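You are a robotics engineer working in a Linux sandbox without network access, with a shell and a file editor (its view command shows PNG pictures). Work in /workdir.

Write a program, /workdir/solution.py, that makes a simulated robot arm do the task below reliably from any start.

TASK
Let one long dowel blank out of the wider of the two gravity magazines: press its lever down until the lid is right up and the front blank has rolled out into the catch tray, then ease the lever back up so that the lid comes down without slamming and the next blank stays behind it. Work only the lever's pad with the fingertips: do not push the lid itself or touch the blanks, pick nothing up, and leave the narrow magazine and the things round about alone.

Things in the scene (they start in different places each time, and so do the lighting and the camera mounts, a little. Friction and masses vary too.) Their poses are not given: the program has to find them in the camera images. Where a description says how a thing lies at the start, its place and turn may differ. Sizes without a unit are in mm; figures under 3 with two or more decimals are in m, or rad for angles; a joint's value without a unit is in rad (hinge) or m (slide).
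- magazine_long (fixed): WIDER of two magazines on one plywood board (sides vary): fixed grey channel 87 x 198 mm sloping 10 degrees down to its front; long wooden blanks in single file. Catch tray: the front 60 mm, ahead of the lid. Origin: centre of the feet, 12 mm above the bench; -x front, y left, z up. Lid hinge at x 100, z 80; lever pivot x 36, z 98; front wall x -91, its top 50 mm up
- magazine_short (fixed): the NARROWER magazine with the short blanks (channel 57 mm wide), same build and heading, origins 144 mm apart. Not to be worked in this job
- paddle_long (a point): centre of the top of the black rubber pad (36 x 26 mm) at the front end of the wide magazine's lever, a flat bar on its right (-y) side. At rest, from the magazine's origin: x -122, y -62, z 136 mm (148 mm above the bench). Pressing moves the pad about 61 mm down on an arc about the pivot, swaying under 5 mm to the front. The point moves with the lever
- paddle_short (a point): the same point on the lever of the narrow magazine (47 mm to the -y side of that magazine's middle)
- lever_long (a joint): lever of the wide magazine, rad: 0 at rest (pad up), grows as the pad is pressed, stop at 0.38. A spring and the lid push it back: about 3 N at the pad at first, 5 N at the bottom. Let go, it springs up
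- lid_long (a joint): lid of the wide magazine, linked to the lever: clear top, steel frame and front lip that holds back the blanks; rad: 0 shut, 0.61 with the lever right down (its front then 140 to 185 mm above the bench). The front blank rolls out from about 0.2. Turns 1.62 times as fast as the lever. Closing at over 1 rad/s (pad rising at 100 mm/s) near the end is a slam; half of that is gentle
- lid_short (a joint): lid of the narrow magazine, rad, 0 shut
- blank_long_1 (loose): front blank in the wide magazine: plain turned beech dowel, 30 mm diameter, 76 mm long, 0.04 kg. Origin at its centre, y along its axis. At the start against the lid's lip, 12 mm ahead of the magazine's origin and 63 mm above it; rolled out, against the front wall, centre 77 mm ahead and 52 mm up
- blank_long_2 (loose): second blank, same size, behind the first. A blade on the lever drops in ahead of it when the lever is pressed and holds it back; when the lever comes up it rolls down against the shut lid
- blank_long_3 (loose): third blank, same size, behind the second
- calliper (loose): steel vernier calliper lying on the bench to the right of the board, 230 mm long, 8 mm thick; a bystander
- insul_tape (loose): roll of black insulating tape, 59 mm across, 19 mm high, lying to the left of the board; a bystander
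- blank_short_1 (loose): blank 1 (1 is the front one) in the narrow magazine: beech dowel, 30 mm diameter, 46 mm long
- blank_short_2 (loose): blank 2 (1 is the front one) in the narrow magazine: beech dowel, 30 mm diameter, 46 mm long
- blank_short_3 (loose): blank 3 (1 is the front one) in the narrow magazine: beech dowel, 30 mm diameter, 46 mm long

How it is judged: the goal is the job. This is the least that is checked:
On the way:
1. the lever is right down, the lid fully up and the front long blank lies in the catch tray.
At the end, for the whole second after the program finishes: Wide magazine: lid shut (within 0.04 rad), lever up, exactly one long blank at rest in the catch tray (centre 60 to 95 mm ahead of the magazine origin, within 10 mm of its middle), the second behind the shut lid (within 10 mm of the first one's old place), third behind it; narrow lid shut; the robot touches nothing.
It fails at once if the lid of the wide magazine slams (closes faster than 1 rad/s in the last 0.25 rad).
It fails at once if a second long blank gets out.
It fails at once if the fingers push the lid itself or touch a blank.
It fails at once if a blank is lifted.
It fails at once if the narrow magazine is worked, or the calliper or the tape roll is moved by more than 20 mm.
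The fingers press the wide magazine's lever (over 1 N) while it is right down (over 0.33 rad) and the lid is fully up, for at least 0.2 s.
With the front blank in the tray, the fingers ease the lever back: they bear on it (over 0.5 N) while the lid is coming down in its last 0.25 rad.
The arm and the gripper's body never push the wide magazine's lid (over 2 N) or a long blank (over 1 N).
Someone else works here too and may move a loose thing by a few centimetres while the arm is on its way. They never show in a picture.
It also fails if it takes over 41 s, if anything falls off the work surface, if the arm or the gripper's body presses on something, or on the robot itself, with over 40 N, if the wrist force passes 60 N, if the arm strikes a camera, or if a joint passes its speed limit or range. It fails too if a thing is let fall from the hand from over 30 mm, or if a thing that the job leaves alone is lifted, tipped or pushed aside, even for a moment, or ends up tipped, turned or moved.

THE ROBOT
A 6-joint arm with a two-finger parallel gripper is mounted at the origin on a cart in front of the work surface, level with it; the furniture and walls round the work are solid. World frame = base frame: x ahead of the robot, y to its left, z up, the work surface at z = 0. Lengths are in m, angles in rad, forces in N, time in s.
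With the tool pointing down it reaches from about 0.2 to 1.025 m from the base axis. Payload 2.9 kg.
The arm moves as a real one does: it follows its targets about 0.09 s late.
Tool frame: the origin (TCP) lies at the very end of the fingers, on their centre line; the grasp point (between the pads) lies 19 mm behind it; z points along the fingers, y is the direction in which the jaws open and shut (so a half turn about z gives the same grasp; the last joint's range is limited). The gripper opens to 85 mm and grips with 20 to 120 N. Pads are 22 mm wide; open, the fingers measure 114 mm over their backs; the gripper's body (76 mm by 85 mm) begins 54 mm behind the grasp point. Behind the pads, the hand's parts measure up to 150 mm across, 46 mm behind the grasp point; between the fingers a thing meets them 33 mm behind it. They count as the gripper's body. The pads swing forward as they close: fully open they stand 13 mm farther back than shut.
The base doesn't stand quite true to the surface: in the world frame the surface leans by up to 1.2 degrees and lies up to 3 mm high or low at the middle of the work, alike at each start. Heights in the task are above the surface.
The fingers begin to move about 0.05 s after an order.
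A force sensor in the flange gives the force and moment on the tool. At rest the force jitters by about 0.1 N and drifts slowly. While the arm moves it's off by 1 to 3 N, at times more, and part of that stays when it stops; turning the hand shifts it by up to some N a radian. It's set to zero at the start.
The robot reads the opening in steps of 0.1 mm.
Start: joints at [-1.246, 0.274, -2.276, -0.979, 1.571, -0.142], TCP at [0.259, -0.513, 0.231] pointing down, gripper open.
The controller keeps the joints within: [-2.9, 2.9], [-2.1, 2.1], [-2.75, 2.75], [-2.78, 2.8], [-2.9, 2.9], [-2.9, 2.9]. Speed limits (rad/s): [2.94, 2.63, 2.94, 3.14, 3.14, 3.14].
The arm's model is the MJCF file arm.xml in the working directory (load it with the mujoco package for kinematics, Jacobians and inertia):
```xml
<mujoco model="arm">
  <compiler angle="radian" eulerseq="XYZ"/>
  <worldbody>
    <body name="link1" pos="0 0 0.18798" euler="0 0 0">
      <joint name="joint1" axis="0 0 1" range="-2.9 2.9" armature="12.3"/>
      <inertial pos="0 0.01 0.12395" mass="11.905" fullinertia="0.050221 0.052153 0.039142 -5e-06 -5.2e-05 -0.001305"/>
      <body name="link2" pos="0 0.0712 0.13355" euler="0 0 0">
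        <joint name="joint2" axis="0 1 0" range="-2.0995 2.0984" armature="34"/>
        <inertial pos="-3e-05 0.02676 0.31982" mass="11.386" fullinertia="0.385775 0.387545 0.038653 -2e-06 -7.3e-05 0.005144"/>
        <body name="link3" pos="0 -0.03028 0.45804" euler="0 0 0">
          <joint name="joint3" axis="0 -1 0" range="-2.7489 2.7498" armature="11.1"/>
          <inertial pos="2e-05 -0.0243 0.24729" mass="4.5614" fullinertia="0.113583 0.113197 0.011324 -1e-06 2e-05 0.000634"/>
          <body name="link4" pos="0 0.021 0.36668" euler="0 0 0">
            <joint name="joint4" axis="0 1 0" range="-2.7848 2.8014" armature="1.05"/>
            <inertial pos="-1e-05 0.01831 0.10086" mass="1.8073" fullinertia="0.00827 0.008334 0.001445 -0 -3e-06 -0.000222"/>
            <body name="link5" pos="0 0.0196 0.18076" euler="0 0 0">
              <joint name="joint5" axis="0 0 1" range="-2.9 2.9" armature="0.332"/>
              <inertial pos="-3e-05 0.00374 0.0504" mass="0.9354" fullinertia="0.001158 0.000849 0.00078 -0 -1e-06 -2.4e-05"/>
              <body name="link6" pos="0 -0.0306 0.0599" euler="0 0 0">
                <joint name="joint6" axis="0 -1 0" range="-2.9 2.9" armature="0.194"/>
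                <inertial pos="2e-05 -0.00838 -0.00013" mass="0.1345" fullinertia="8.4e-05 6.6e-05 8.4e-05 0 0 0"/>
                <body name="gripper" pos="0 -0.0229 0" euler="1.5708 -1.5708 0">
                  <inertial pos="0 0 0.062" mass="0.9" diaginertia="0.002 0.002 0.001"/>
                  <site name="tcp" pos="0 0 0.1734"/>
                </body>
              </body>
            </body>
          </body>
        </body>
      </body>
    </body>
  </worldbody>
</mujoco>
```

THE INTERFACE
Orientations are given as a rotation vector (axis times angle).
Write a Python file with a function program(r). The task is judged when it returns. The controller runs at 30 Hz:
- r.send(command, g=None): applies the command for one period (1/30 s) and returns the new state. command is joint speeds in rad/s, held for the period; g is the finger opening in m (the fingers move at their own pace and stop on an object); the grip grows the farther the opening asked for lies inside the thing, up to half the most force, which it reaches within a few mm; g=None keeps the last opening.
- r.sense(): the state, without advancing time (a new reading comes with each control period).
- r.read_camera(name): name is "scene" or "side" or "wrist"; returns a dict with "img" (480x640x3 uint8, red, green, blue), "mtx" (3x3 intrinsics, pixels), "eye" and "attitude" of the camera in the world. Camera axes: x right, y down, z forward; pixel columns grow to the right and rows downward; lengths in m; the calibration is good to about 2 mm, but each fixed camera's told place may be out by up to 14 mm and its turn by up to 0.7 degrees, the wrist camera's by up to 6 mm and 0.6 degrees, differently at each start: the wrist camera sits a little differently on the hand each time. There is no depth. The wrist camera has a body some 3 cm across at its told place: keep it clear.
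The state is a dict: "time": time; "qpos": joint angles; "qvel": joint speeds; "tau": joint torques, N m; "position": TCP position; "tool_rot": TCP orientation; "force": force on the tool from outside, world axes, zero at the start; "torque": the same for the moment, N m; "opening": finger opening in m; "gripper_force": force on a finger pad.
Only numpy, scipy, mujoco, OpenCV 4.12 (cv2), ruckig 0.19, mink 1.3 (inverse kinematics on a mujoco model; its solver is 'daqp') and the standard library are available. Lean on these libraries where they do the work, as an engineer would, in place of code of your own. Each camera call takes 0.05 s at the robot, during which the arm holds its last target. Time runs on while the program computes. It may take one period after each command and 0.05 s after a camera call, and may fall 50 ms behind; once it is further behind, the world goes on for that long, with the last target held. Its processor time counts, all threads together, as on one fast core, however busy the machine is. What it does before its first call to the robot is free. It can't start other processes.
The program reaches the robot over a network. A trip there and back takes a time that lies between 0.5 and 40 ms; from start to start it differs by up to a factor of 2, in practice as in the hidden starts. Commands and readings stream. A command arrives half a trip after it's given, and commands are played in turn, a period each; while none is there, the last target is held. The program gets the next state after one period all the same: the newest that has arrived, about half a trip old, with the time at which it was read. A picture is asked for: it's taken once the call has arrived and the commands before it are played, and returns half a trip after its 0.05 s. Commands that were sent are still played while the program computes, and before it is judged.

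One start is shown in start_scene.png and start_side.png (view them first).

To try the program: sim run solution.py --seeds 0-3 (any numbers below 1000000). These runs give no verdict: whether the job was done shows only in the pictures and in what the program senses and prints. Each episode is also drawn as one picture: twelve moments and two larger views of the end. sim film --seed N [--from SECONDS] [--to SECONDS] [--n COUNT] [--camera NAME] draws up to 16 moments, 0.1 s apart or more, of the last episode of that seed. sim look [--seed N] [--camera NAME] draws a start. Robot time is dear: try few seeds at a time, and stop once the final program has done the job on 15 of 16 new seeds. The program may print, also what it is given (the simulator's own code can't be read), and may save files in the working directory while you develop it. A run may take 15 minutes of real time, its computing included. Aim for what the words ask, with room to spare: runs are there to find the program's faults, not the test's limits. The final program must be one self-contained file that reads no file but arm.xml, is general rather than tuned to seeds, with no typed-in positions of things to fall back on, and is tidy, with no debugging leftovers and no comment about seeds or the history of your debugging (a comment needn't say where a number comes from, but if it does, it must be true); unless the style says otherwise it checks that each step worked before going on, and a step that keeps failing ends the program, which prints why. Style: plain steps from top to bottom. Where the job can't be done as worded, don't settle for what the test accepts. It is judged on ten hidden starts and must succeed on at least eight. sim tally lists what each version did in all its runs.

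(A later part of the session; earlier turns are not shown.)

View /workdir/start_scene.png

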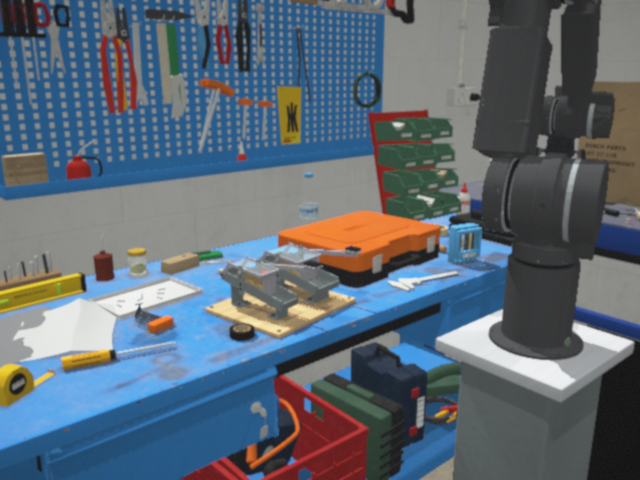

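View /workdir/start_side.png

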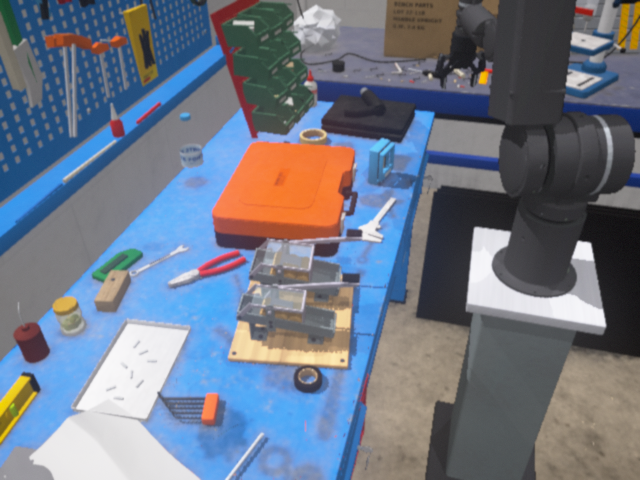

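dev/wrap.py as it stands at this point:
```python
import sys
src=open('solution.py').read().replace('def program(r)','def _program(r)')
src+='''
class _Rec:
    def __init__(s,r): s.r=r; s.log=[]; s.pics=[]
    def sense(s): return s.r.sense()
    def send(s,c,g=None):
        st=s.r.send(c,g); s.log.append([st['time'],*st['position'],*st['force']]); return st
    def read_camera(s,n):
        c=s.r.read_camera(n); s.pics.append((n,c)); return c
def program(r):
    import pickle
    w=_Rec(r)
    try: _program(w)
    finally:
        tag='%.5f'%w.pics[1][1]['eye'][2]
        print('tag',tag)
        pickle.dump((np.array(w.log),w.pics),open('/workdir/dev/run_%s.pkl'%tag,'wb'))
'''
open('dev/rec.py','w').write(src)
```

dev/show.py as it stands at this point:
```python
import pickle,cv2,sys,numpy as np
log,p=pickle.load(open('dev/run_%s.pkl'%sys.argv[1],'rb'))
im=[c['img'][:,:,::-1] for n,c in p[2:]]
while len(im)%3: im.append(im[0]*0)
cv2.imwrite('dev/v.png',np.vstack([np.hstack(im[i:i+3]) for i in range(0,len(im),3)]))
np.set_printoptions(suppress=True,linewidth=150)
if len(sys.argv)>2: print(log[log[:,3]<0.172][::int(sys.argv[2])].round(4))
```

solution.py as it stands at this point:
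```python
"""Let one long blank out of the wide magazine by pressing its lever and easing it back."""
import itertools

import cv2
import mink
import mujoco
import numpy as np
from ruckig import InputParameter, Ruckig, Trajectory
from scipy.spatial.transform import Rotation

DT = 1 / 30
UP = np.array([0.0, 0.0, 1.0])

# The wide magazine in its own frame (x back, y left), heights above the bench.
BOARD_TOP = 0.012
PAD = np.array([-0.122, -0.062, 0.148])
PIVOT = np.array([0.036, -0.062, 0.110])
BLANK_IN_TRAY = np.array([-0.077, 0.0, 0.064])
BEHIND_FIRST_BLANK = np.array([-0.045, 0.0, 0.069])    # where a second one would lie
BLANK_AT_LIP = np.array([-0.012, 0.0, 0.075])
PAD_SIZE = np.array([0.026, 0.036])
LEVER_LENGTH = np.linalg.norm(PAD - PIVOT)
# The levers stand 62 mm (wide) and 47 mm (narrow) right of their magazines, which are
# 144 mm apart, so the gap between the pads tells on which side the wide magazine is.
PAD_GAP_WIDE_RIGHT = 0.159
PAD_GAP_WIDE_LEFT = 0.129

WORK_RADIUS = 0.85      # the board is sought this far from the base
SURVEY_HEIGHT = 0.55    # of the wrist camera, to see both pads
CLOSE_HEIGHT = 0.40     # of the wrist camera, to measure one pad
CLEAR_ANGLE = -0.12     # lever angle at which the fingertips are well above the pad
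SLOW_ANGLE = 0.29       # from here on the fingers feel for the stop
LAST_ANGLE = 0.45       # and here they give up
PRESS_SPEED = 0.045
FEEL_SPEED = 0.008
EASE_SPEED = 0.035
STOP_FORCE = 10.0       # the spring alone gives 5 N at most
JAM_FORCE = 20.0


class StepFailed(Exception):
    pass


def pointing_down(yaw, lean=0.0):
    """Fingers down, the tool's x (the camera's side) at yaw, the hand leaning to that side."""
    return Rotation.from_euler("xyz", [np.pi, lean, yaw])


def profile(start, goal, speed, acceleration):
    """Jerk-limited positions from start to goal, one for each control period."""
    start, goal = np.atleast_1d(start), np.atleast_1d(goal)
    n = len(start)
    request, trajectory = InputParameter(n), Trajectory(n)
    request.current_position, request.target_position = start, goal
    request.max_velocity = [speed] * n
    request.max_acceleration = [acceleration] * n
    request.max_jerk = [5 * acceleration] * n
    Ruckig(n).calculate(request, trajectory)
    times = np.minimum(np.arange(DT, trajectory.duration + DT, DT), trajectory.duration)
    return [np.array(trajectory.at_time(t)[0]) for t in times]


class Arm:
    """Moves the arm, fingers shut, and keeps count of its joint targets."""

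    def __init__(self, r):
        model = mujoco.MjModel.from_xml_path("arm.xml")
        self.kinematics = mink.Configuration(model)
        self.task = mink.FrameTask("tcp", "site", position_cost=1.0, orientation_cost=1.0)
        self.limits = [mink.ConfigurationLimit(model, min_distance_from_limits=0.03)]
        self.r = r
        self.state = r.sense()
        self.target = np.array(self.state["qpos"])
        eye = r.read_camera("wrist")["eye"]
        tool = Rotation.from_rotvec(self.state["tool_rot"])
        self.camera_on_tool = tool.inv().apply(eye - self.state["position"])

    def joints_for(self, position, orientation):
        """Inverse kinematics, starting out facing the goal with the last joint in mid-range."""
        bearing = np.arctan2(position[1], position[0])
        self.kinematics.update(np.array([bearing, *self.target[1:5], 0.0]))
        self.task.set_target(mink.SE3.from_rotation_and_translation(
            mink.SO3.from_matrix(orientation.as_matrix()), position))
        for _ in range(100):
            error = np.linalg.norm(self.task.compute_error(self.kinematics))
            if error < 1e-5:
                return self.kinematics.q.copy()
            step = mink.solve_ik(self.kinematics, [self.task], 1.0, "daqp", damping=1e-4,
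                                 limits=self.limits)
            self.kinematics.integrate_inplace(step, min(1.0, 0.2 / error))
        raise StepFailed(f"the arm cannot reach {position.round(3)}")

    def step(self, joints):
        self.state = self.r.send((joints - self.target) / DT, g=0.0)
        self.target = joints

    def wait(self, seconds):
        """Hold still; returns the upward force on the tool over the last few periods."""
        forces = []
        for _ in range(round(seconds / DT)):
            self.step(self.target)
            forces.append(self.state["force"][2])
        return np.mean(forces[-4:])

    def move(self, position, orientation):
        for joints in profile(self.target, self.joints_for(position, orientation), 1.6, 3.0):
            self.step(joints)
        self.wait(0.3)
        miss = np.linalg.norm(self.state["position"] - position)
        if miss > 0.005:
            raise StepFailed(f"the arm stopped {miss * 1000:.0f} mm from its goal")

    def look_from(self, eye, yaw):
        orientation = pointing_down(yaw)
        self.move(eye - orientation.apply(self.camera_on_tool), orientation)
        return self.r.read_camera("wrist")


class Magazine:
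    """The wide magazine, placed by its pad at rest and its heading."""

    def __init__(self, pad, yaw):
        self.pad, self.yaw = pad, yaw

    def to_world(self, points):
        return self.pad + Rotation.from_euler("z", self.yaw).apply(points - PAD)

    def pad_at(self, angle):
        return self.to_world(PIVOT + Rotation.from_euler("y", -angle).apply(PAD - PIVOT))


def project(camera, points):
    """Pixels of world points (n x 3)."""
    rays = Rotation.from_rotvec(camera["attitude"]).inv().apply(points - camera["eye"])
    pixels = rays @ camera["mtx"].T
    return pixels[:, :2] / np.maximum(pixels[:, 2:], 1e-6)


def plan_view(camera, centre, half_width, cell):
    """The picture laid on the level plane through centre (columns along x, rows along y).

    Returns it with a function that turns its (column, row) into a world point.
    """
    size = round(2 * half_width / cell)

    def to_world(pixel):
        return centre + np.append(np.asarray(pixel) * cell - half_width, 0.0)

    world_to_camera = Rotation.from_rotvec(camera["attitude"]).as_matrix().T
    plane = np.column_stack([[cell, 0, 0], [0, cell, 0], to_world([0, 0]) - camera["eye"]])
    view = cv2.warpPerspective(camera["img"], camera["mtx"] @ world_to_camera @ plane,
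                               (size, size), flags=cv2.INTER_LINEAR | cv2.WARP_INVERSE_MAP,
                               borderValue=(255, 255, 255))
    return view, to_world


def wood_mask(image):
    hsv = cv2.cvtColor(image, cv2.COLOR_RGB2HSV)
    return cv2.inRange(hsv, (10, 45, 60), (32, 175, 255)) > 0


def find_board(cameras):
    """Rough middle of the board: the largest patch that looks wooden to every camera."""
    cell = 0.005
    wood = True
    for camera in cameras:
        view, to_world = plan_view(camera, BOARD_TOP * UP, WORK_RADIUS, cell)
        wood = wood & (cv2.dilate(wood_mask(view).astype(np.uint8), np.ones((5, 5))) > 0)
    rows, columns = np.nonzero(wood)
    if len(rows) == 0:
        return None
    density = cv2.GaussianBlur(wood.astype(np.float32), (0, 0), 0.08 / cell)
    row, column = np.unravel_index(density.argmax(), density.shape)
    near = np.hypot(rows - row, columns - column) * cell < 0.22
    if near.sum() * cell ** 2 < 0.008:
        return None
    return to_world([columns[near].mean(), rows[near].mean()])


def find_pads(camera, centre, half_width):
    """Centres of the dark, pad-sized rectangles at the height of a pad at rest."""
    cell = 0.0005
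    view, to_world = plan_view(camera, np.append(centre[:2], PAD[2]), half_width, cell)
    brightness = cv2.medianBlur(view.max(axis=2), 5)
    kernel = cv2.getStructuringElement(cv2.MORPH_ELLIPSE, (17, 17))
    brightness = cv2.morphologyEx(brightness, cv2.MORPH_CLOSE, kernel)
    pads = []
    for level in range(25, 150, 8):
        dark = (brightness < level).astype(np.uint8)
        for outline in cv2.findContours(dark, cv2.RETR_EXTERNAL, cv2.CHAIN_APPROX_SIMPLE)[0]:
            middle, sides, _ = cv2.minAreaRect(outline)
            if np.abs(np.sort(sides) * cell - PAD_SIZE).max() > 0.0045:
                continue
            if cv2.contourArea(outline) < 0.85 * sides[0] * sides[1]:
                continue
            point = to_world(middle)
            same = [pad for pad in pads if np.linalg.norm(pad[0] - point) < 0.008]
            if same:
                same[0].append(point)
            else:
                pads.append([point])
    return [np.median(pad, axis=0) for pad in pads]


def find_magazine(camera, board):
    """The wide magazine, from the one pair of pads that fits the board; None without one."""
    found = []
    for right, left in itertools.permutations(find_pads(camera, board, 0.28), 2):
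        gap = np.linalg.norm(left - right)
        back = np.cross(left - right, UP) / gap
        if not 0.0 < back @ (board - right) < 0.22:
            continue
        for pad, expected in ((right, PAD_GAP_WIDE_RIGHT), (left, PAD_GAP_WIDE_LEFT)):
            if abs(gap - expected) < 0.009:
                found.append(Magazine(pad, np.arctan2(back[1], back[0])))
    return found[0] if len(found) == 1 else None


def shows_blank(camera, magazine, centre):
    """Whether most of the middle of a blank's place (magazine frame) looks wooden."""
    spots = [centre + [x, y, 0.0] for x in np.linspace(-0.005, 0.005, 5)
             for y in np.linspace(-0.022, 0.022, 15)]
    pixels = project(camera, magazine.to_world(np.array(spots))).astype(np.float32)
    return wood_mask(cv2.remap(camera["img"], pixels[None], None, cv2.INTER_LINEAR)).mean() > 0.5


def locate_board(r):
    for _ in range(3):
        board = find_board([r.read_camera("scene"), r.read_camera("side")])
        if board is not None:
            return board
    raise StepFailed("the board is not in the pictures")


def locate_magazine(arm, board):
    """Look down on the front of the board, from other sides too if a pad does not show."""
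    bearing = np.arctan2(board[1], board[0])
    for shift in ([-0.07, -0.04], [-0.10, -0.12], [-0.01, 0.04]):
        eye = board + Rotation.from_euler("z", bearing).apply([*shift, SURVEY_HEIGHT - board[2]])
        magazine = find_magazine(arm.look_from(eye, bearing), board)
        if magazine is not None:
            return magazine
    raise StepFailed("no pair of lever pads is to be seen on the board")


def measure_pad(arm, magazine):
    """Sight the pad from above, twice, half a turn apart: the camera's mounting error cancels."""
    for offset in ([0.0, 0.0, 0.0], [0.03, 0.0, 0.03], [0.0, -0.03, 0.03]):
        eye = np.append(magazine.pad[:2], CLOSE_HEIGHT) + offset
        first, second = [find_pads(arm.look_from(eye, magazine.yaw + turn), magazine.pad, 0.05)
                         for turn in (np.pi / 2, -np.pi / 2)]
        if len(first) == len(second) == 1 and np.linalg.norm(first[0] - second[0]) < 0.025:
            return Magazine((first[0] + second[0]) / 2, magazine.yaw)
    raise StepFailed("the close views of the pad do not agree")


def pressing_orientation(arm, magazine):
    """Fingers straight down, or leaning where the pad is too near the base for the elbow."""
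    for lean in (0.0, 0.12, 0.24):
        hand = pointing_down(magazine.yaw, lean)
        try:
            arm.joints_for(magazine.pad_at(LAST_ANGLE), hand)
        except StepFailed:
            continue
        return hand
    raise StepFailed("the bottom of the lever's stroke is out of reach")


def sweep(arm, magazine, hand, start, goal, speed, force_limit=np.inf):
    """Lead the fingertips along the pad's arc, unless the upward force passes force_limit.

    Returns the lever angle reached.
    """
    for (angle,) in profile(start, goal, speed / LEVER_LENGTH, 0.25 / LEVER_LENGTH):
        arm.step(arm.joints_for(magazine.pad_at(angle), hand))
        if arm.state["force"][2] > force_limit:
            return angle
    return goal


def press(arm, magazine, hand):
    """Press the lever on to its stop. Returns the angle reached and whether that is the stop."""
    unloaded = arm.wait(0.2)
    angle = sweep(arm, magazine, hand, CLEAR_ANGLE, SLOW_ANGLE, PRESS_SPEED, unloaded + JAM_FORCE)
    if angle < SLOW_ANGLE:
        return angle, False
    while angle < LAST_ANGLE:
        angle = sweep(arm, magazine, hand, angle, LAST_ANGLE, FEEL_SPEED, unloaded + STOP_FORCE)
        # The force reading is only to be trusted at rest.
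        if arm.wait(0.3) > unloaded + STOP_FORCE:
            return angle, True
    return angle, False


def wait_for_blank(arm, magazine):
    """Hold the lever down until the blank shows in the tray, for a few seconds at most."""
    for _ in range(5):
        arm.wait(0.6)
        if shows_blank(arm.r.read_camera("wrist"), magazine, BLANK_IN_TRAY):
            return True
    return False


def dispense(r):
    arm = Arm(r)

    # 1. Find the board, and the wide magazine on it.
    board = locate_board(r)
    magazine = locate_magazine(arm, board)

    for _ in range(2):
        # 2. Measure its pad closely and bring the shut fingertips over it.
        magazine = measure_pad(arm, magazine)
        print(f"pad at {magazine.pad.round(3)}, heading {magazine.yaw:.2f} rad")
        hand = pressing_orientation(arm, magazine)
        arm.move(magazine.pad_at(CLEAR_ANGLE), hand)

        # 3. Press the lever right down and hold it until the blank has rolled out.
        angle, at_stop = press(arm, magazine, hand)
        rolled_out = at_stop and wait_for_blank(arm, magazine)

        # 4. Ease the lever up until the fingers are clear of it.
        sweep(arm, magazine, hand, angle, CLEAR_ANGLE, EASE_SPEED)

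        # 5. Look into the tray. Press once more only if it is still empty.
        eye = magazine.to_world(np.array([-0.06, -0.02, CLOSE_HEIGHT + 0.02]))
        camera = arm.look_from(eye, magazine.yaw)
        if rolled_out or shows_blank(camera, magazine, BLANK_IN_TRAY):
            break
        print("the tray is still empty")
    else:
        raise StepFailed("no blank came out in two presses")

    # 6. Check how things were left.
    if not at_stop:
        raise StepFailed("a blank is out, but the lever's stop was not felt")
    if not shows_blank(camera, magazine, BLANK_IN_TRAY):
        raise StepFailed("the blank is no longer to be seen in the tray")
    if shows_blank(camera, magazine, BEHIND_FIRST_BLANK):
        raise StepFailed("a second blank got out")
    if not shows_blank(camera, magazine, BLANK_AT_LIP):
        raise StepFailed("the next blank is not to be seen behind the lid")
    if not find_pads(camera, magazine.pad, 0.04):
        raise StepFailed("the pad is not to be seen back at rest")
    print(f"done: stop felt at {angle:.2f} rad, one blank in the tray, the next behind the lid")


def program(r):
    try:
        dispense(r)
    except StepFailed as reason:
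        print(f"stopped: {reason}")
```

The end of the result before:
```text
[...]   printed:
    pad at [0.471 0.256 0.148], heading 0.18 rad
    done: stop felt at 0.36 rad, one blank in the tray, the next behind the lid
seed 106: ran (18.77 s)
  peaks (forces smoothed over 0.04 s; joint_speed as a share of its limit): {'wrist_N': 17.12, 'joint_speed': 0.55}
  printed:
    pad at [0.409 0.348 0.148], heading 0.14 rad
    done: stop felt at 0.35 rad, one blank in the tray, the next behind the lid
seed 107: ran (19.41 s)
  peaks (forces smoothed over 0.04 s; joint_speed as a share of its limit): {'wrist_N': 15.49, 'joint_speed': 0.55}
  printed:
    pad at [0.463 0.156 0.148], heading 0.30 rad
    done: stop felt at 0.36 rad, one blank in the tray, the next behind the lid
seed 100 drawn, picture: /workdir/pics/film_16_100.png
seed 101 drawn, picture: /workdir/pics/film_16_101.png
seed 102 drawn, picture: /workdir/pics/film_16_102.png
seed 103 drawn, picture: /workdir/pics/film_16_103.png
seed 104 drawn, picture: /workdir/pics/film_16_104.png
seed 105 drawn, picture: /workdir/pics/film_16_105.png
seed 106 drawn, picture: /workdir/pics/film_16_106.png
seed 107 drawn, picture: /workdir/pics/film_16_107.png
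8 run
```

```bash
cd /workdir; python - <<'E'
import cv2,numpy as np
im=[cv2.imread(f'pics/film_16_{s}.png')[675:,:600] for s in (100,102,104,101,103,105)]
cv2.imwrite('dev/v.png',np.vstack([np.hstack(im[:3]),np.hstack(im[3:])]))
E
python dev/wrap.py; sim run dev/rec.py --seeds 100,102
```

View /workdir/dev/v.png

```text
seed 100: ran (18.61 s)
  peaks (forces smoothed over 0.04 s; joint_speed as a share of its limit): {'wrist_N': 16.19, 'joint_speed': 0.55}
  printed:
    pad at [0.409 0.323 0.148], heading -0.08 rad
    stopped: the next blank is not to be seen behind the lid
    tag 0.62738
seed 102: ran (18.91 s)
  peaks (forces smoothed over 0.04 s; joint_speed as a share of its limit): {'wrist_N': 20.32, 'joint_speed': 0.55}
  printed:
    pad at [0.397 0.193 0.148], heading 0.06 rad
    stopped: the next blank is not to be seen behind the lid
    tag 0.61185
seed 100 drawn, picture: /workdir/pics/film_18_100.png
seed 102 drawn, picture: /workdir/pics/film_18_102.png
2 run
```

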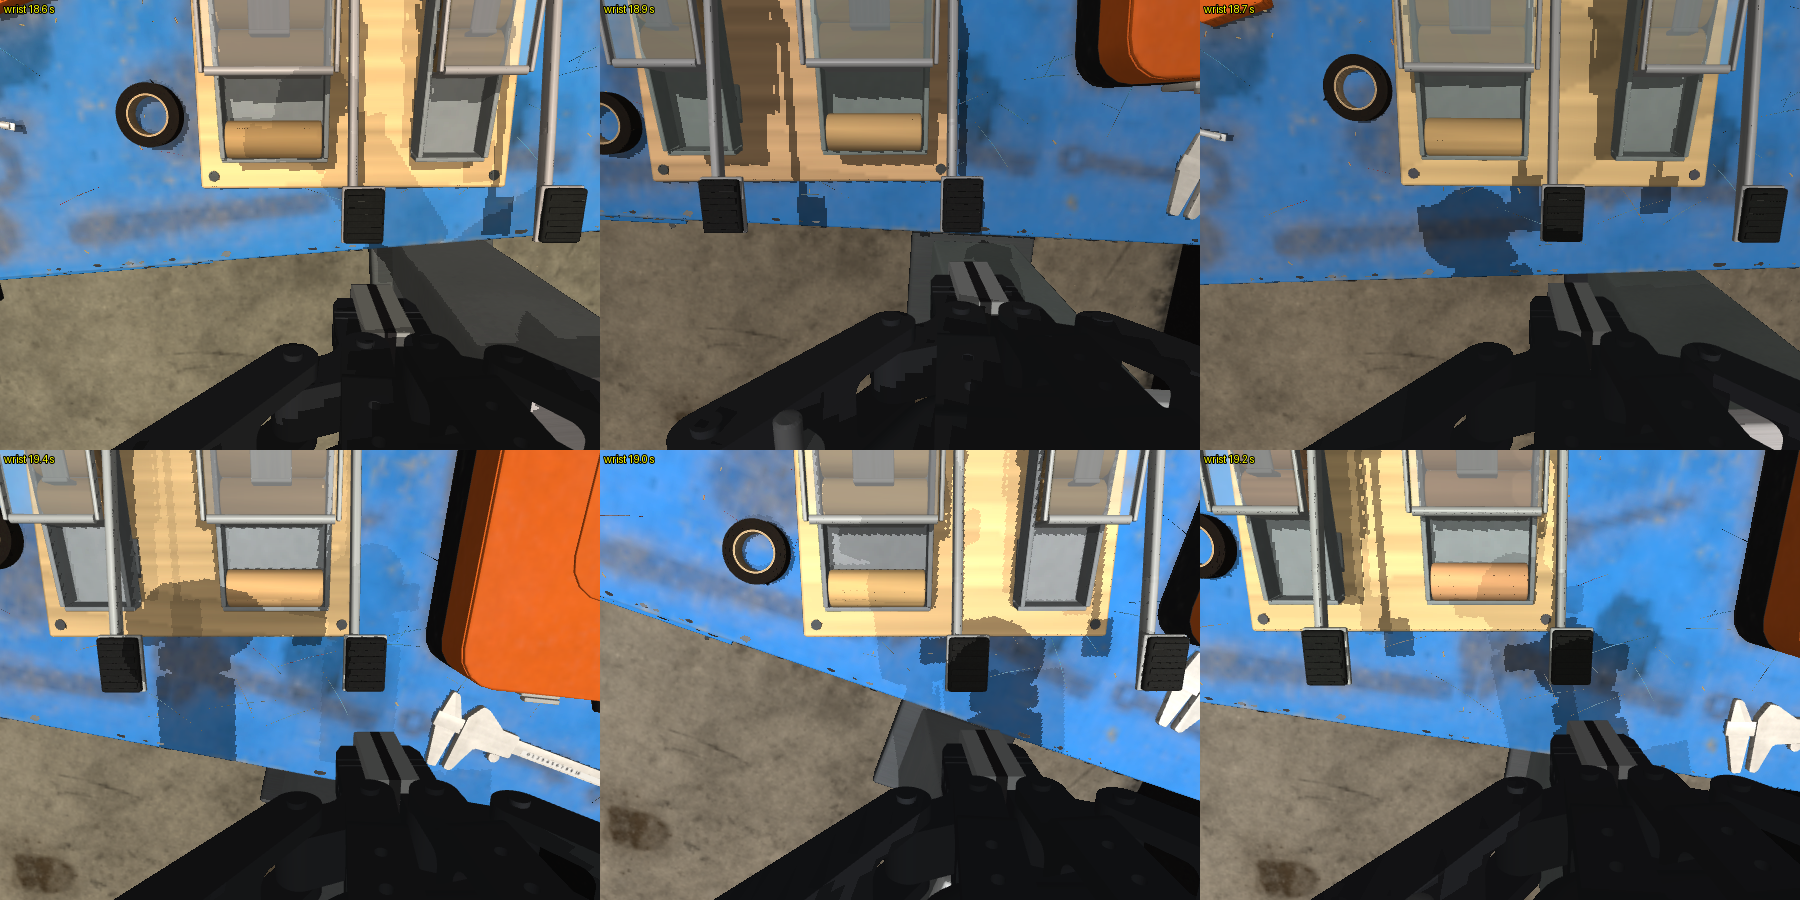

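```bash
cd /workdir; cat > dev/t3.py <<'E'
import sys; sys.path.insert(0,'.')
from solution import *
import pickle,glob
for f,pad,yaw in (('0.62738',[.409,.323,.148],-.08),('0.61185',[.397,.193,.148],.06),('468.4799',[.464,.161,.148],-.01)):
    log,p=pickle.load(open(f'dev/run_{f}.pkl','rb')); m=Magazine(np.array(pad),yaw)
    for c in (p[-2][1],p[-1][1]):
      for P in (BLANK_IN_TRAY,BEHIND_FIRST_BLANK,BLANK_AT_LIP,np.array([.05,0,.085])):
        spots=[P+[x,y,0] for x in np.linspace(-.005,.005,5) for y in np.linspace(-.022,.022,15)]
        px=project(c,m.to_world(np.array(spots))).astype(np.float32)
        v=cv2.remap(c['img'],px[None],None,cv2.INTER_LINEAR)[0].astype(float)
        w=(v[:,0]-v[:,2])/(v[:,0]+v[:,2]+1)
        print(f,P[0],np.median(v,0),np.percentile(w,[10,50,90]).round(3))
    print(len(p))
    print('rise', (np.diff(log[:,3])/np.diff(log[:,0]))[(log[1:,3]<.152)&(log[1:,3]>.122)].max())
E
python dev/t3.py; python dev/show.py 0.61185
```

View /workdir/dev/v.png

```text
0.62738 -0.077 [192. 153.  93.] [0.335 0.343 0.35 ]
0.62738 -0.045 [88. 92. 90.] [-0.017 -0.011 -0.006]
0.62738 -0.012 [0. 0. 0.] [0. 0. 0.]
0.62738 0.05 [0. 0. 0.] [0. 0. 0.]
0.62738 -0.077 [198. 158. 100.] [0.322 0.328 0.334]
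0.62738 -0.045 [109. 111. 108.] [0.002 0.009 0.018]
0.62738 -0.012 [154. 143. 128.] [0.06  0.095 0.098]
0.62738 0.05 [0. 0. 0.] [0. 0. 0.]
8
rise 0.040989313155958225
0.61185 -0.077 [248. 221. 148.] [0.24  0.25  0.268]
0.61185 -0.045 [84. 92. 90.] [-0.04  -0.034 -0.029]
0.61185 -0.012 [0. 0. 0.] [0. 0. 0.]
0.61185 0.05 [0. 0. 0.] [0. 0. 0.]
0.61185 -0.077 [251. 228. 155.] [0.222 0.236 0.281]
0.61185 -0.045 [89. 97. 96.] [-0.039 -0.036 -0.032]
0.61185 -0.012 [183. 174. 152.] [0.087 0.09  0.095]
0.61185 0.05 [0. 0. 0.] [0. 0. 0.]
8
rise 0.0383921539853234
468.4799 -0.077 [147. 113.  70.] [0.349 0.355 0.362]
468.4799 -0.045 [153. 158. 154.] [-0.006  0.     0.   ]
468.4799 -0.012 [0. 0. 0.] [0. 0. 0.]
468.4799 0.05 [0. 0. 0.] [0. 0. 0.]
468.4799 -0.077 [145. 111.  69.] [0.34  0.353 0.359]
468.4799 -0.045 [158. 163. 158.] [-0.005 -0.003  0.   ]
468.4799 -0.012 [194. 175. 144.] [0.097 0.145 0.153]
468.4799 0.05 [0. 0. 0.] [0. 0. 0.]
8
rise 0.04070509218722394
```

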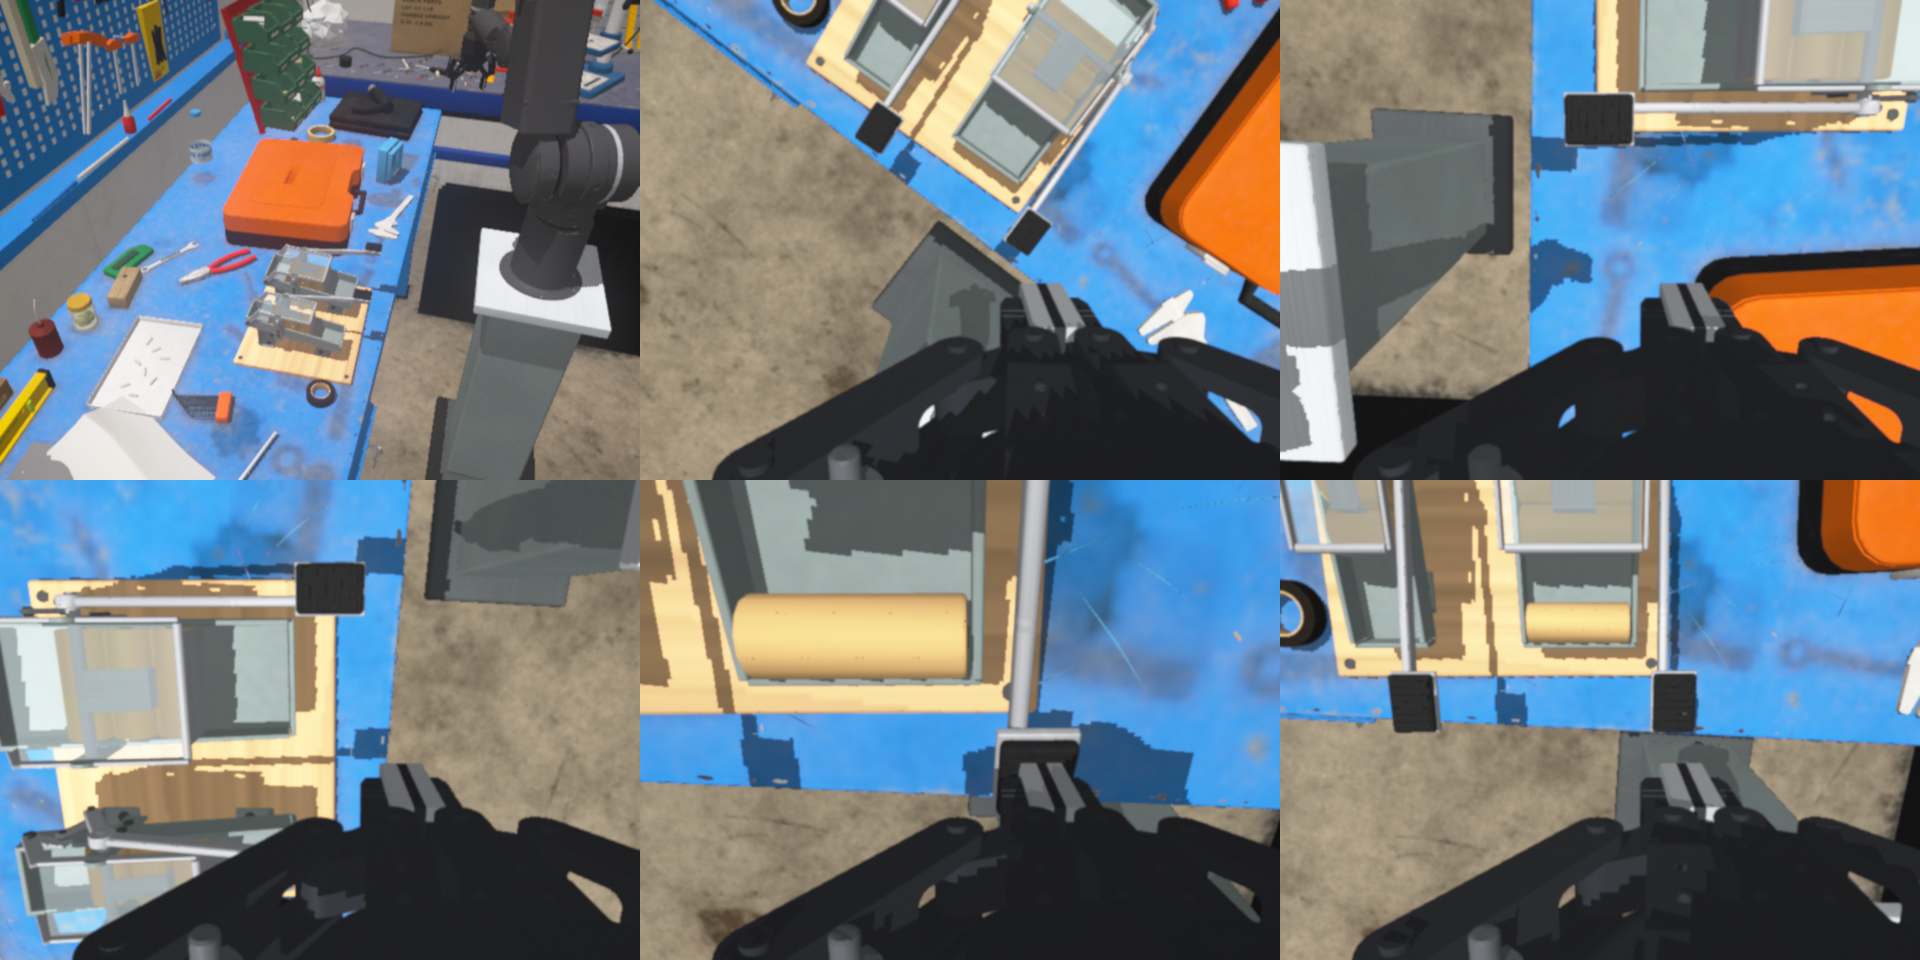

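```bash
cd /workdir; python - <<'E'
s=open('solution.py').read()
def rep(a,b):
    global s
    assert s.count(a)==1,a
    s=s.replace(a,b)
a=s.index('def shows_blank'); b=s.index('def locate_board')
s=s[:a]+'''def warmth(camera, magazine, centre):
    """Excess of red over blue at a blank's place (magazine frame): about 0 on the grey floor."""
    spots = [centre + [x, y, 0.0] for x in np.linspace(-0.005, 0.005, 5)
             for y in np.linspace(-0.022, 0.022, 15)]
    pixels = project(camera, magazine.to_world(np.array(spots))).astype(np.float32)
    red, _, blue = cv2.remap(camera["img"], pixels[None], None, cv2.INTER_LINEAR)[0].T.astype(float)
    return np.median((red - blue) / (red + blue + 1))


def shows_blank(camera, magazine, centre):
    return warmth(camera, magazine, centre) > OPEN_BLANK_WARMTH


'''+s[b:]
rep("JAM_FORCE = 20.0\n","JAM_FORCE = 20.0\nOPEN_BLANK_WARMTH = 0.11\nCOVERED_BLANK_WARMTH = 0.04    # over that of the floor; the lid's tint pales the wood\n")
rep('''    if not shows_blank(camera, magazine, BLANK_AT_LIP):
''','''    floor = warmth(camera, magazine, BEHIND_FIRST_BLANK)
    if warmth(camera, magazine, BLANK_AT_LIP) < floor + COVERED_BLANK_WARMTH:
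''')
open('solution.py','w').write(s)
E
python - <<'E'
import sys; sys.path.insert(0,'/workdir')
from solution import *
import pickle
for f,pad,yaw in (('0.62738',[.409,.323,.148],-.08),('0.61185',[.397,.193,.148],.06),('468.4799',[.464,.161,.148],-.01)):
    log,p=pickle.load(open(f'/workdir/dev/run_{f}.pkl','rb')); m=Magazine(np.array(pad),yaw)
    print('before',round(warmth(p[3][1],m,BLANK_IN_TRAY),3),'after',[round(warmth(p[-1][1],m,P),3) for P in (BLANK_IN_TRAY,BEHIND_FIRST_BLANK,BLANK_AT_LIP)])
E
sim run solution.py --seeds 200-207 | grep -v drawn
```

```text
before -0.006 after [np.float64(0.328), np.float64(0.009), np.float64(0.095)]
before -0.034 after [np.float64(0.236), np.float64(-0.036), np.float64(0.09)]
before 0.0 after [np.float64(0.353), np.float64(-0.003), np.float64(0.145)]
seed 200: ran (18.57 s)
  peaks (forces smoothed over 0.04 s; joint_speed as a share of its limit): {'wrist_N': 16.49, 'joint_speed': 0.55}
  printed:
    pad at [0.389 0.337 0.148], heading 0.00 rad
    done: stop felt at 0.35 rad, one blank in the tray, the next behind the lid
seed 201: ran (18.94 s)
  peaks (forces smoothed over 0.04 s; joint_speed as a share of its limit): {'wrist_N': 16.51, 'joint_speed': 0.55}
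  printed:
    pad at [0.405 0.295 0.148], heading 0.20 rad
    done: stop felt at 0.35 rad, one blank in the tray, the next behind the lid
seed 202: ran (19.47 s)
  peaks (forces smoothed over 0.04 s; joint_speed as a share of its limit): {'wrist_N': 17.92, 'joint_speed': 0.55}
  printed:
    pad at [0.427 0.155 0.148], heading 0.26 rad
    done: stop felt at 0.36 rad, one blank in the tray, the next behind the lid
seed 203: ran (18.77 s)
  peaks (forces smoothed over 0.04 s; joint_speed as a share of its limit): {'wrist_N': 17.56, 'joint_speed': 0.55}
  printed:
    pad at [0.4   0.303 0.148], heading 0.02 rad
    done: stop felt at 0.35 rad, one blank in the tray, the next behind the lid
seed 204: ran (18.74 s)
  peaks (forces smoothed over 0.04 s; joint_speed as a share of its limit): {'wrist_N': 17.03, 'joint_speed': 0.55}
  printed:
    pad at [0.378 0.315 0.148], heading 0.03 rad
    done: stop felt at 0.35 rad, one blank in the tray, the next behind the lid
seed 205: ran (18.77 s)
  peaks (forces smoothed over 0.04 s; joint_speed as a share of its limit): {'wrist_N': 16.4, 'joint_speed': 0.55}
  printed:
    pad at [0.464 0.305 0.148], heading -0.00 rad
    done: stop felt at 0.35 rad, one blank in the tray, the next behind the lid
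seed 206: ran (19.21 s)
  peaks (forces smoothed over 0.04 s; joint_speed as a share of its limit): {'wrist_N': 17.81, 'joint_speed': 0.55}
  printed:
    pad at [0.42  0.2   0.148], heading 0.08 rad
    done: stop felt at 0.35 rad, one blank in the tray, the next behind the lid
seed 207: ran (19.11 s)
  peaks (forces smoothed over 0.04 s; joint_speed as a share of its limit): {'wrist_N': 21.76, 'joint_speed': 0.55}
  printed:
    pad at [0.42  0.108 0.148], heading 0.20 rad
    done: stop felt at 0.35 rad, one blank in the tray, the next behind the lid
8 run
```

```bash
cd /workdir; sim run solution.py --seeds 208-215 | grep -v drawn; python - <<'E'
import cv2,numpy as np,glob
f=[glob.glob(f'pics/film_*_{s}.png')[0] for s in range(200,216)]
im=[cv2.imread(x)[675:975,60:540] for x in f]
cv2.imwrite('dev/v.png',np.vstack([np.hstack(im[i:i+4]) for i in range(0,16,4)]))
E
sim tally; sim film --seed 207 --from 10 --to 17 --n 12 --camera wrist
```

View /workdir/dev/v.png

```text
seed 208: ran (19.34 s)
  peaks (forces smoothed over 0.04 s; joint_speed as a share of its limit): {'wrist_N': 16.48, 'joint_speed': 0.55}
  printed:
    pad at [0.45  0.176 0.148], heading 0.18 rad
    done: stop felt at 0.36 rad, one blank in the tray, the next behind the lid
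seed 209: ran (19.07 s)
  peaks (forces smoothed over 0.04 s; joint_speed as a share of its limit): {'wrist_N': 17.17, 'joint_speed': 0.55}
  printed:
    pad at [0.404 0.204 0.148], heading -0.09 rad
    done: stop felt at 0.35 rad, one blank in the tray, the next behind the lid
seed 210: ran (19.31 s)
  peaks (forces smoothed over 0.04 s; joint_speed as a share of its limit): {'wrist_N': 15.31, 'joint_speed': 0.55}
  printed:
    pad at [0.47  0.186 0.148], heading 0.23 rad
    done: stop felt at 0.36 rad, one blank in the tray, the next behind the lid
seed 211: ran (19.01 s)
  peaks (forces smoothed over 0.04 s; joint_speed as a share of its limit): {'wrist_N': 16.67, 'joint_speed': 0.55}
  printed:
    pad at [0.41  0.271 0.148], heading 0.23 rad
    done: stop felt at 0.35 rad, one blank in the tray, the next behind the lid
seed 212: ran (19.44 s)
  peaks (forces smoothed over 0.04 s; joint_speed as a share of its limit): {'wrist_N': 17.11, 'joint_speed': 0.55}
  printed:
    pad at [0.468 0.13  0.148], heading 0.31 rad
    done: stop felt at 0.36 rad, one blank in the tray, the next behind the lid
seed 213: ran (18.94 s)
  peaks (forces smoothed over 0.04 s; joint_speed as a share of its limit): {'wrist_N': 17.93, 'joint_speed': 0.55}
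  printed:
    pad at [0.408 0.258 0.148], heading 0.10 rad
    done: stop felt at 0.35 rad, one blank in the tray, the next behind the lid
seed 214: ran (19.41 s)
  peaks (forces smoothed over 0.04 s; joint_speed as a share of its limit): {'wrist_N': 16.38, 'joint_speed': 0.55}
  printed:
    pad at [0.462 0.16  0.148], heading 0.37 rad
    done: stop felt at 0.36 rad, one blank in the tray, the next behind the lid
seed 215: ran (19.17 s)
  peaks (forces smoothed over 0.04 s; joint_speed as a share of its limit): {'wrist_N': 16.97, 'joint_speed': 0.55}
  printed:
    pad at [0.468 0.236 0.148], heading 0.35 rad
    done: stop felt at 0.36 rad, one blank in the tray, the next behind the lid
8 run
version 1, dev/p0.py: 1 runs, on seeds 1; peak wrist force 0 N, highest fall 0 mm, largest shift of a thing to be left alone 0 mm
version 2, dev/p1.py: 1 runs, on seeds 1; peak wrist force 2 N, highest fall 0 mm, largest shift of a thing to be left alone 0 mm
version 3, dev/rec.py: 1 runs, on seeds 1; peak wrist force 2 N, highest fall 0 mm, largest shift of a thing to be left alone 0 mm
version 4, dev/rec.py: 1 runs, on seeds 1; peak wrist force 17 N, highest fall 0 mm, largest shift of a thing to be left alone 0 mm
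version 5, dev/rec.py: 4 runs, on seeds 10-11,20,29; peak wrist force 19 N, highest fall 0 mm, largest shift of a thing to be left alone 0 mm
version 6, solution.py: 8 runs, on seeds 100-107; peak wrist force 20 N, highest fall 0 mm, largest shift of a thing to be left alone 0 mm
version 7, dev/rec.py: 2 runs, on seeds 100,102; peak wrist force 20 N, highest fall 0 mm, largest shift of a thing to be left alone 0 mm
version 8, solution.py as it stands: 16 runs, on seeds 200-215; peak wrist force 22 N, highest fall 0 mm, largest shift of a thing to be left alone 0 mm
picture: /workdir/pics/part_3_207.png
```

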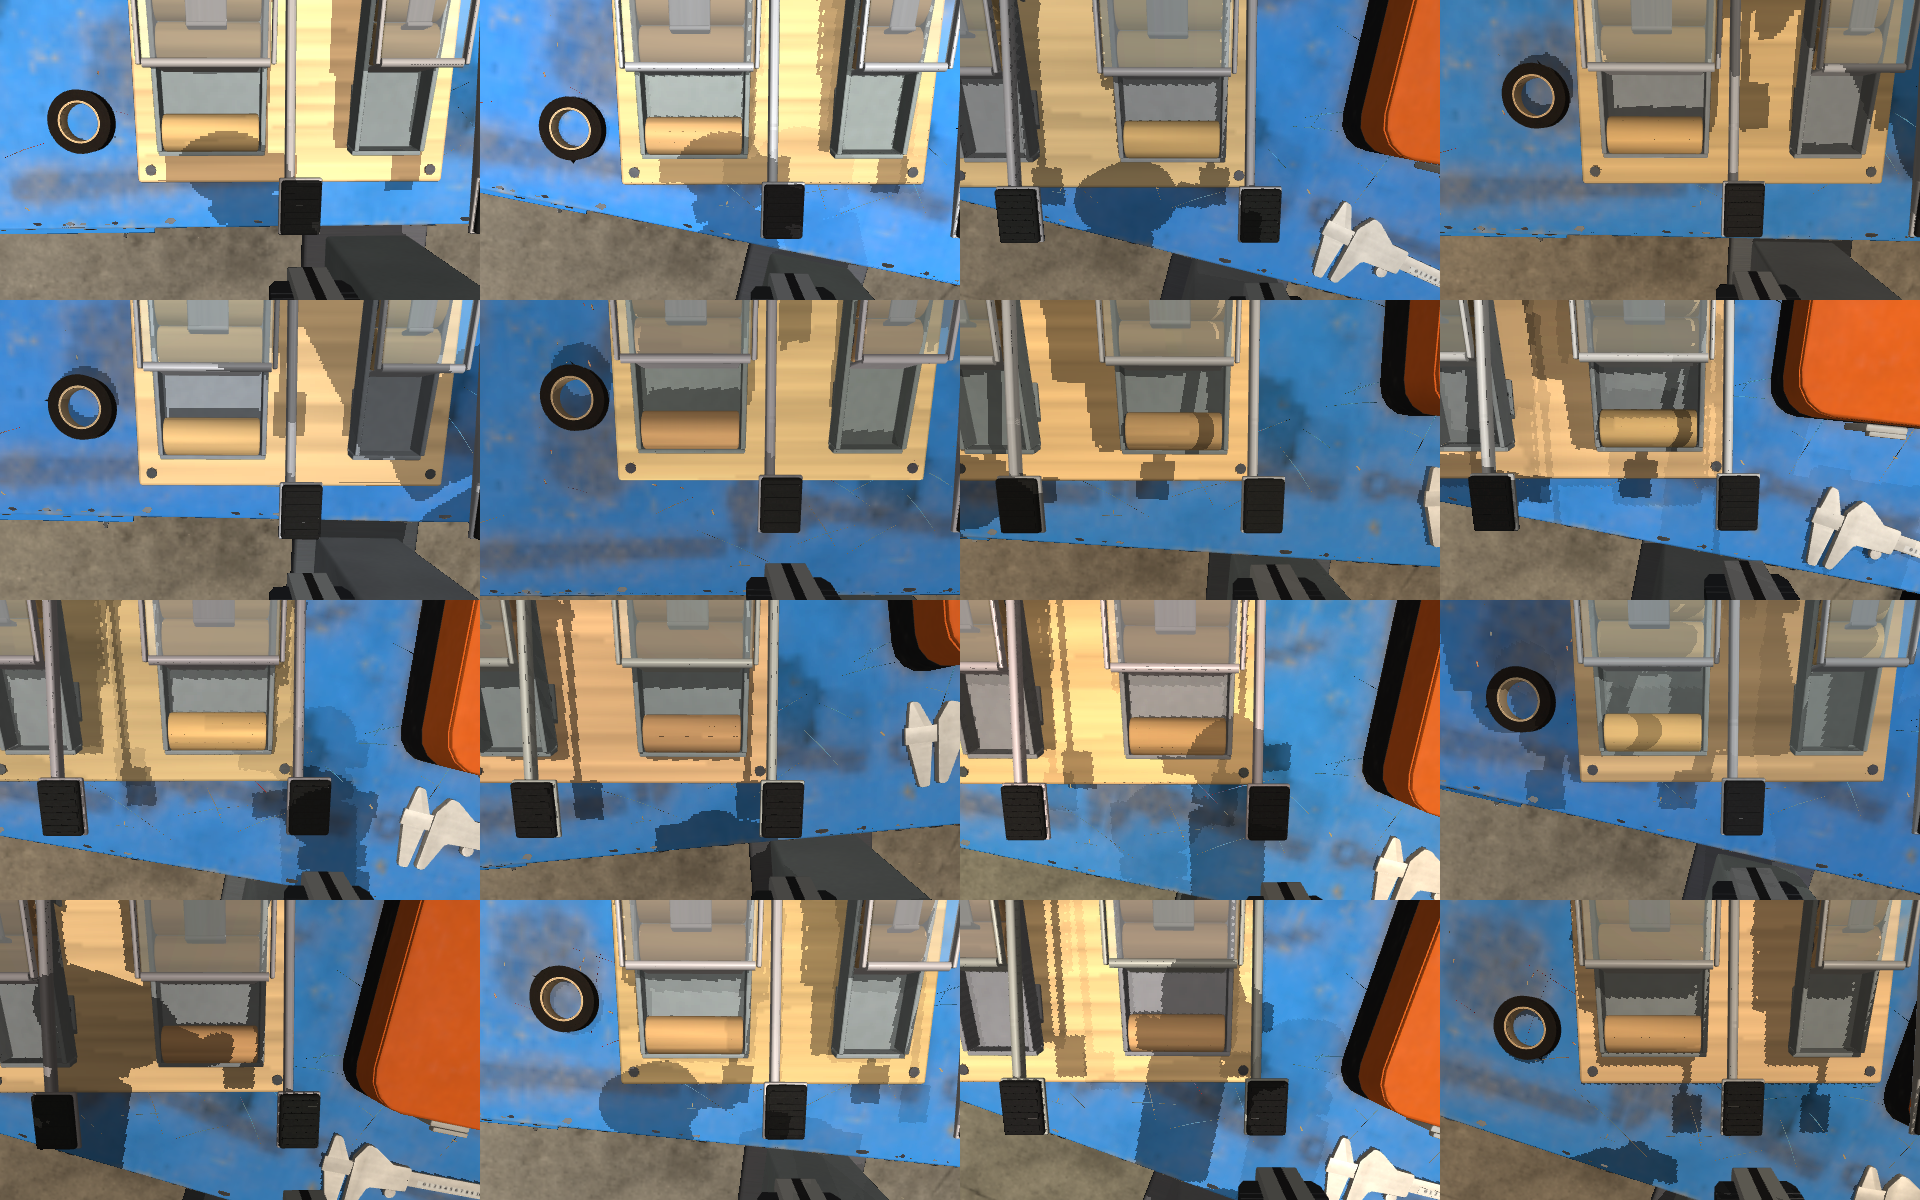

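View /workdir/pics/part_3_207.png

```bash
cd /workdir; grep -nE "DBG|seed|pickle|open\(" solution.py; sed -n '215,$p' solution.py
```

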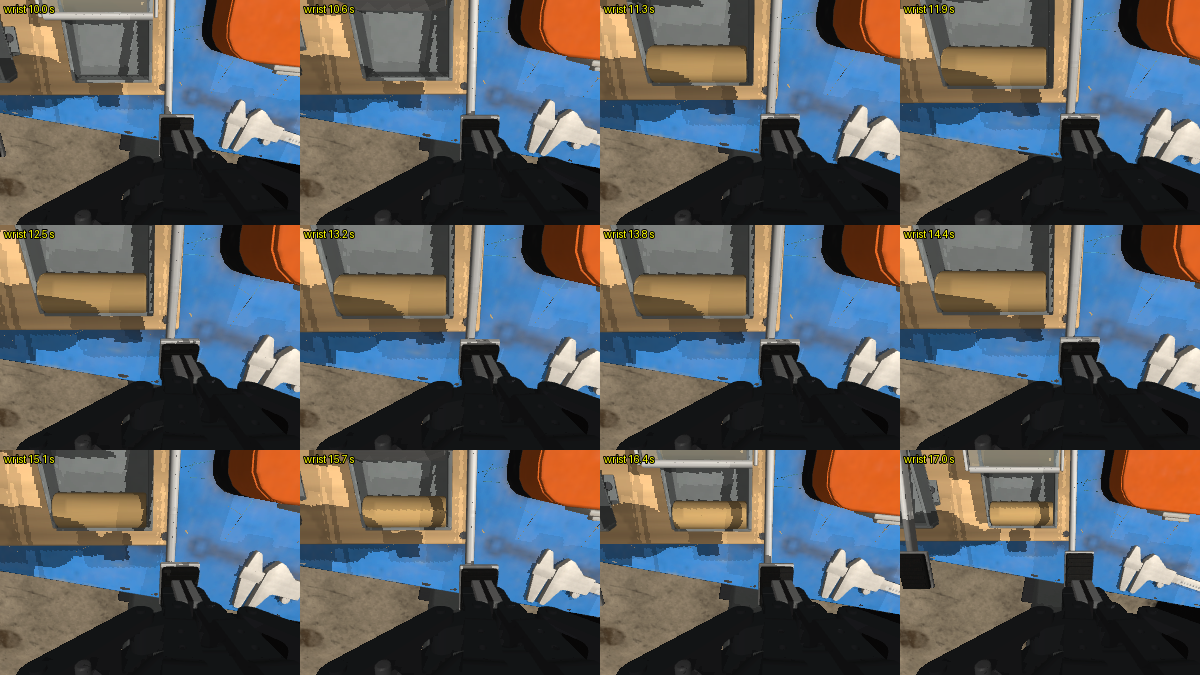

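```text
            continue
        for pad, expected in ((right, PAD_GAP_WIDE_RIGHT), (left, PAD_GAP_WIDE_LEFT)):
            if abs(gap - expected) < 0.009:
                found.append(Magazine(pad, np.arctan2(back[1], back[0])))
    return found[0] if len(found) == 1 else None


def warmth(camera, magazine, centre):
    """Excess of red over blue at a blank's place (magazine frame): about 0 on the grey floor."""
    spots = [centre + [x, y, 0.0] for x in np.linspace(-0.005, 0.005, 5)
             for y in np.linspace(-0.022, 0.022, 15)]
    pixels = project(camera, magazine.to_world(np.array(spots))).astype(np.float32)
    red, _, blue = cv2.remap(camera["img"], pixels[None], None, cv2.INTER_LINEAR)[0].T.astype(float)
    return np.median((red - blue) / (red + blue + 1))


def shows_blank(camera, magazine, centre):
    return warmth(camera, magazine, centre) > OPEN_BLANK_WARMTH


def locate_board(r):
    for _ in range(3):
        board = find_board([r.read_camera("scene"), r.read_camera("side")])
        if board is not None:
            return board
    raise StepFailed("the board is not in the pictures")


def locate_magazine(arm, board):
    """Look down on the front of the board, from other sides too if a pad does not show."""
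    bearing = np.arctan2(board[1], board[0])
    for shift in ([-0.07, -0.04], [-0.10, -0.12], [-0.01, 0.04]):
        eye = board + Rotation.from_euler("z", bearing).apply([*shift, SURVEY_HEIGHT - board[2]])
        magazine = find_magazine(arm.look_from(eye, bearing), board)
        if magazine is not None:
            return magazine
    raise StepFailed("no pair of lever pads is to be seen on the board")


def measure_pad(arm, magazine):
    """Sight the pad from above, twice, half a turn apart: the camera's mounting error cancels."""
    for offset in ([0.0, 0.0, 0.0], [0.03, 0.0, 0.03], [0.0, -0.03, 0.03]):
        eye = np.append(magazine.pad[:2], CLOSE_HEIGHT) + offset
        first, second = [find_pads(arm.look_from(eye, magazine.yaw + turn), magazine.pad, 0.05)
                         for turn in (np.pi / 2, -np.pi / 2)]
        if len(first) == len(second) == 1 and np.linalg.norm(first[0] - second[0]) < 0.025:
            return Magazine((first[0] + second[0]) / 2, magazine.yaw)
    raise StepFailed("the close views of the pad do not agree")


def pressing_orientation(arm, magazine):
    """Fingers straight down, or leaning where the pad is too near the base for the elbow."""
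    for lean in (0.0, 0.12, 0.24):
        hand = pointing_down(magazine.yaw, lean)
        try:
            arm.joints_for(magazine.pad_at(LAST_ANGLE), hand)
        except StepFailed:
            continue
        return hand
    raise StepFailed("the bottom of the lever's stroke is out of reach")


def sweep(arm, magazine, hand, start, goal, speed, force_limit=np.inf):
    """Lead the fingertips along the pad's arc, unless the upward force passes force_limit.

    Returns the lever angle reached.
    """
    for (angle,) in profile(start, goal, speed / LEVER_LENGTH, 0.25 / LEVER_LENGTH):
        arm.step(arm.joints_for(magazine.pad_at(angle), hand))
        if arm.state["force"][2] > force_limit:
            return angle
    return goal


def press(arm, magazine, hand):
    """Press the lever on to its stop. Returns the angle reached and whether that is the stop."""
    unloaded = arm.wait(0.2)
    angle = sweep(arm, magazine, hand, CLEAR_ANGLE, SLOW_ANGLE, PRESS_SPEED, unloaded + JAM_FORCE)
    if angle < SLOW_ANGLE:
        return angle, False
    while angle < LAST_ANGLE:
        angle = sweep(arm, magazine, hand, angle, LAST_ANGLE, FEEL_SPEED, unloaded + STOP_FORCE)
        # The force reading is only to be trusted at rest.
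        if arm.wait(0.3) > unloaded + STOP_FORCE:
            return angle, True
    return angle, False


def wait_for_blank(arm, magazine):
    """Hold the lever down until the blank shows in the tray, for a few seconds at most."""
    for _ in range(5):
        arm.wait(0.6)
        if shows_blank(arm.r.read_camera("wrist"), magazine, BLANK_IN_TRAY):
            return True
    return False


def dispense(r):
    arm = Arm(r)

    # 1. Find the board, and the wide magazine on it.
    board = locate_board(r)
    magazine = locate_magazine(arm, board)

    for _ in range(2):
        # 2. Measure its pad closely and bring the shut fingertips over it.
        magazine = measure_pad(arm, magazine)
        print(f"pad at {magazine.pad.round(3)}, heading {magazine.yaw:.2f} rad")
        hand = pressing_orientation(arm, magazine)
        arm.move(magazine.pad_at(CLEAR_ANGLE), hand)

        # 3. Press the lever right down and hold it until the blank has rolled out.
        angle, at_stop = press(arm, magazine, hand)
        rolled_out = at_stop and wait_for_blank(arm, magazine)

        # 4. Ease the lever up until the fingers are clear of it.
        sweep(arm, magazine, hand, angle, CLEAR_ANGLE, EASE_SPEED)

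        # 5. Look into the tray. Press once more only if it is still empty.
        eye = magazine.to_world(np.array([-0.06, -0.02, CLOSE_HEIGHT + 0.02]))
        camera = arm.look_from(eye, magazine.yaw)
        if rolled_out or shows_blank(camera, magazine, BLANK_IN_TRAY):
            break
        print("the tray is still empty")
    else:
        raise StepFailed("no blank came out in two presses")

    # 6. Check how things were left.
    if not at_stop:
        raise StepFailed("a blank is out, but the lever's stop was not felt")
    if not shows_blank(camera, magazine, BLANK_IN_TRAY):
        raise StepFailed("the blank is no longer to be seen in the tray")
    if shows_blank(camera, magazine, BEHIND_FIRST_BLANK):
        raise StepFailed("a second blank got out")
    floor = warmth(camera, magazine, BEHIND_FIRST_BLANK)
    if warmth(camera, magazine, BLANK_AT_LIP) < floor + COVERED_BLANK_WARMTH:
        raise StepFailed("the next blank is not to be seen behind the lid")
    if not find_pads(camera, magazine.pad, 0.04):
        raise StepFailed("the pad is not to be seen back at rest")
    print(f"done: stop felt at {angle:.2f} rad, one blank in the tray, the next behind the lid")


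def program(r):
    try:
        dispense(r)
    except StepFailed as reason:
        print(f"stopped: {reason}")
```

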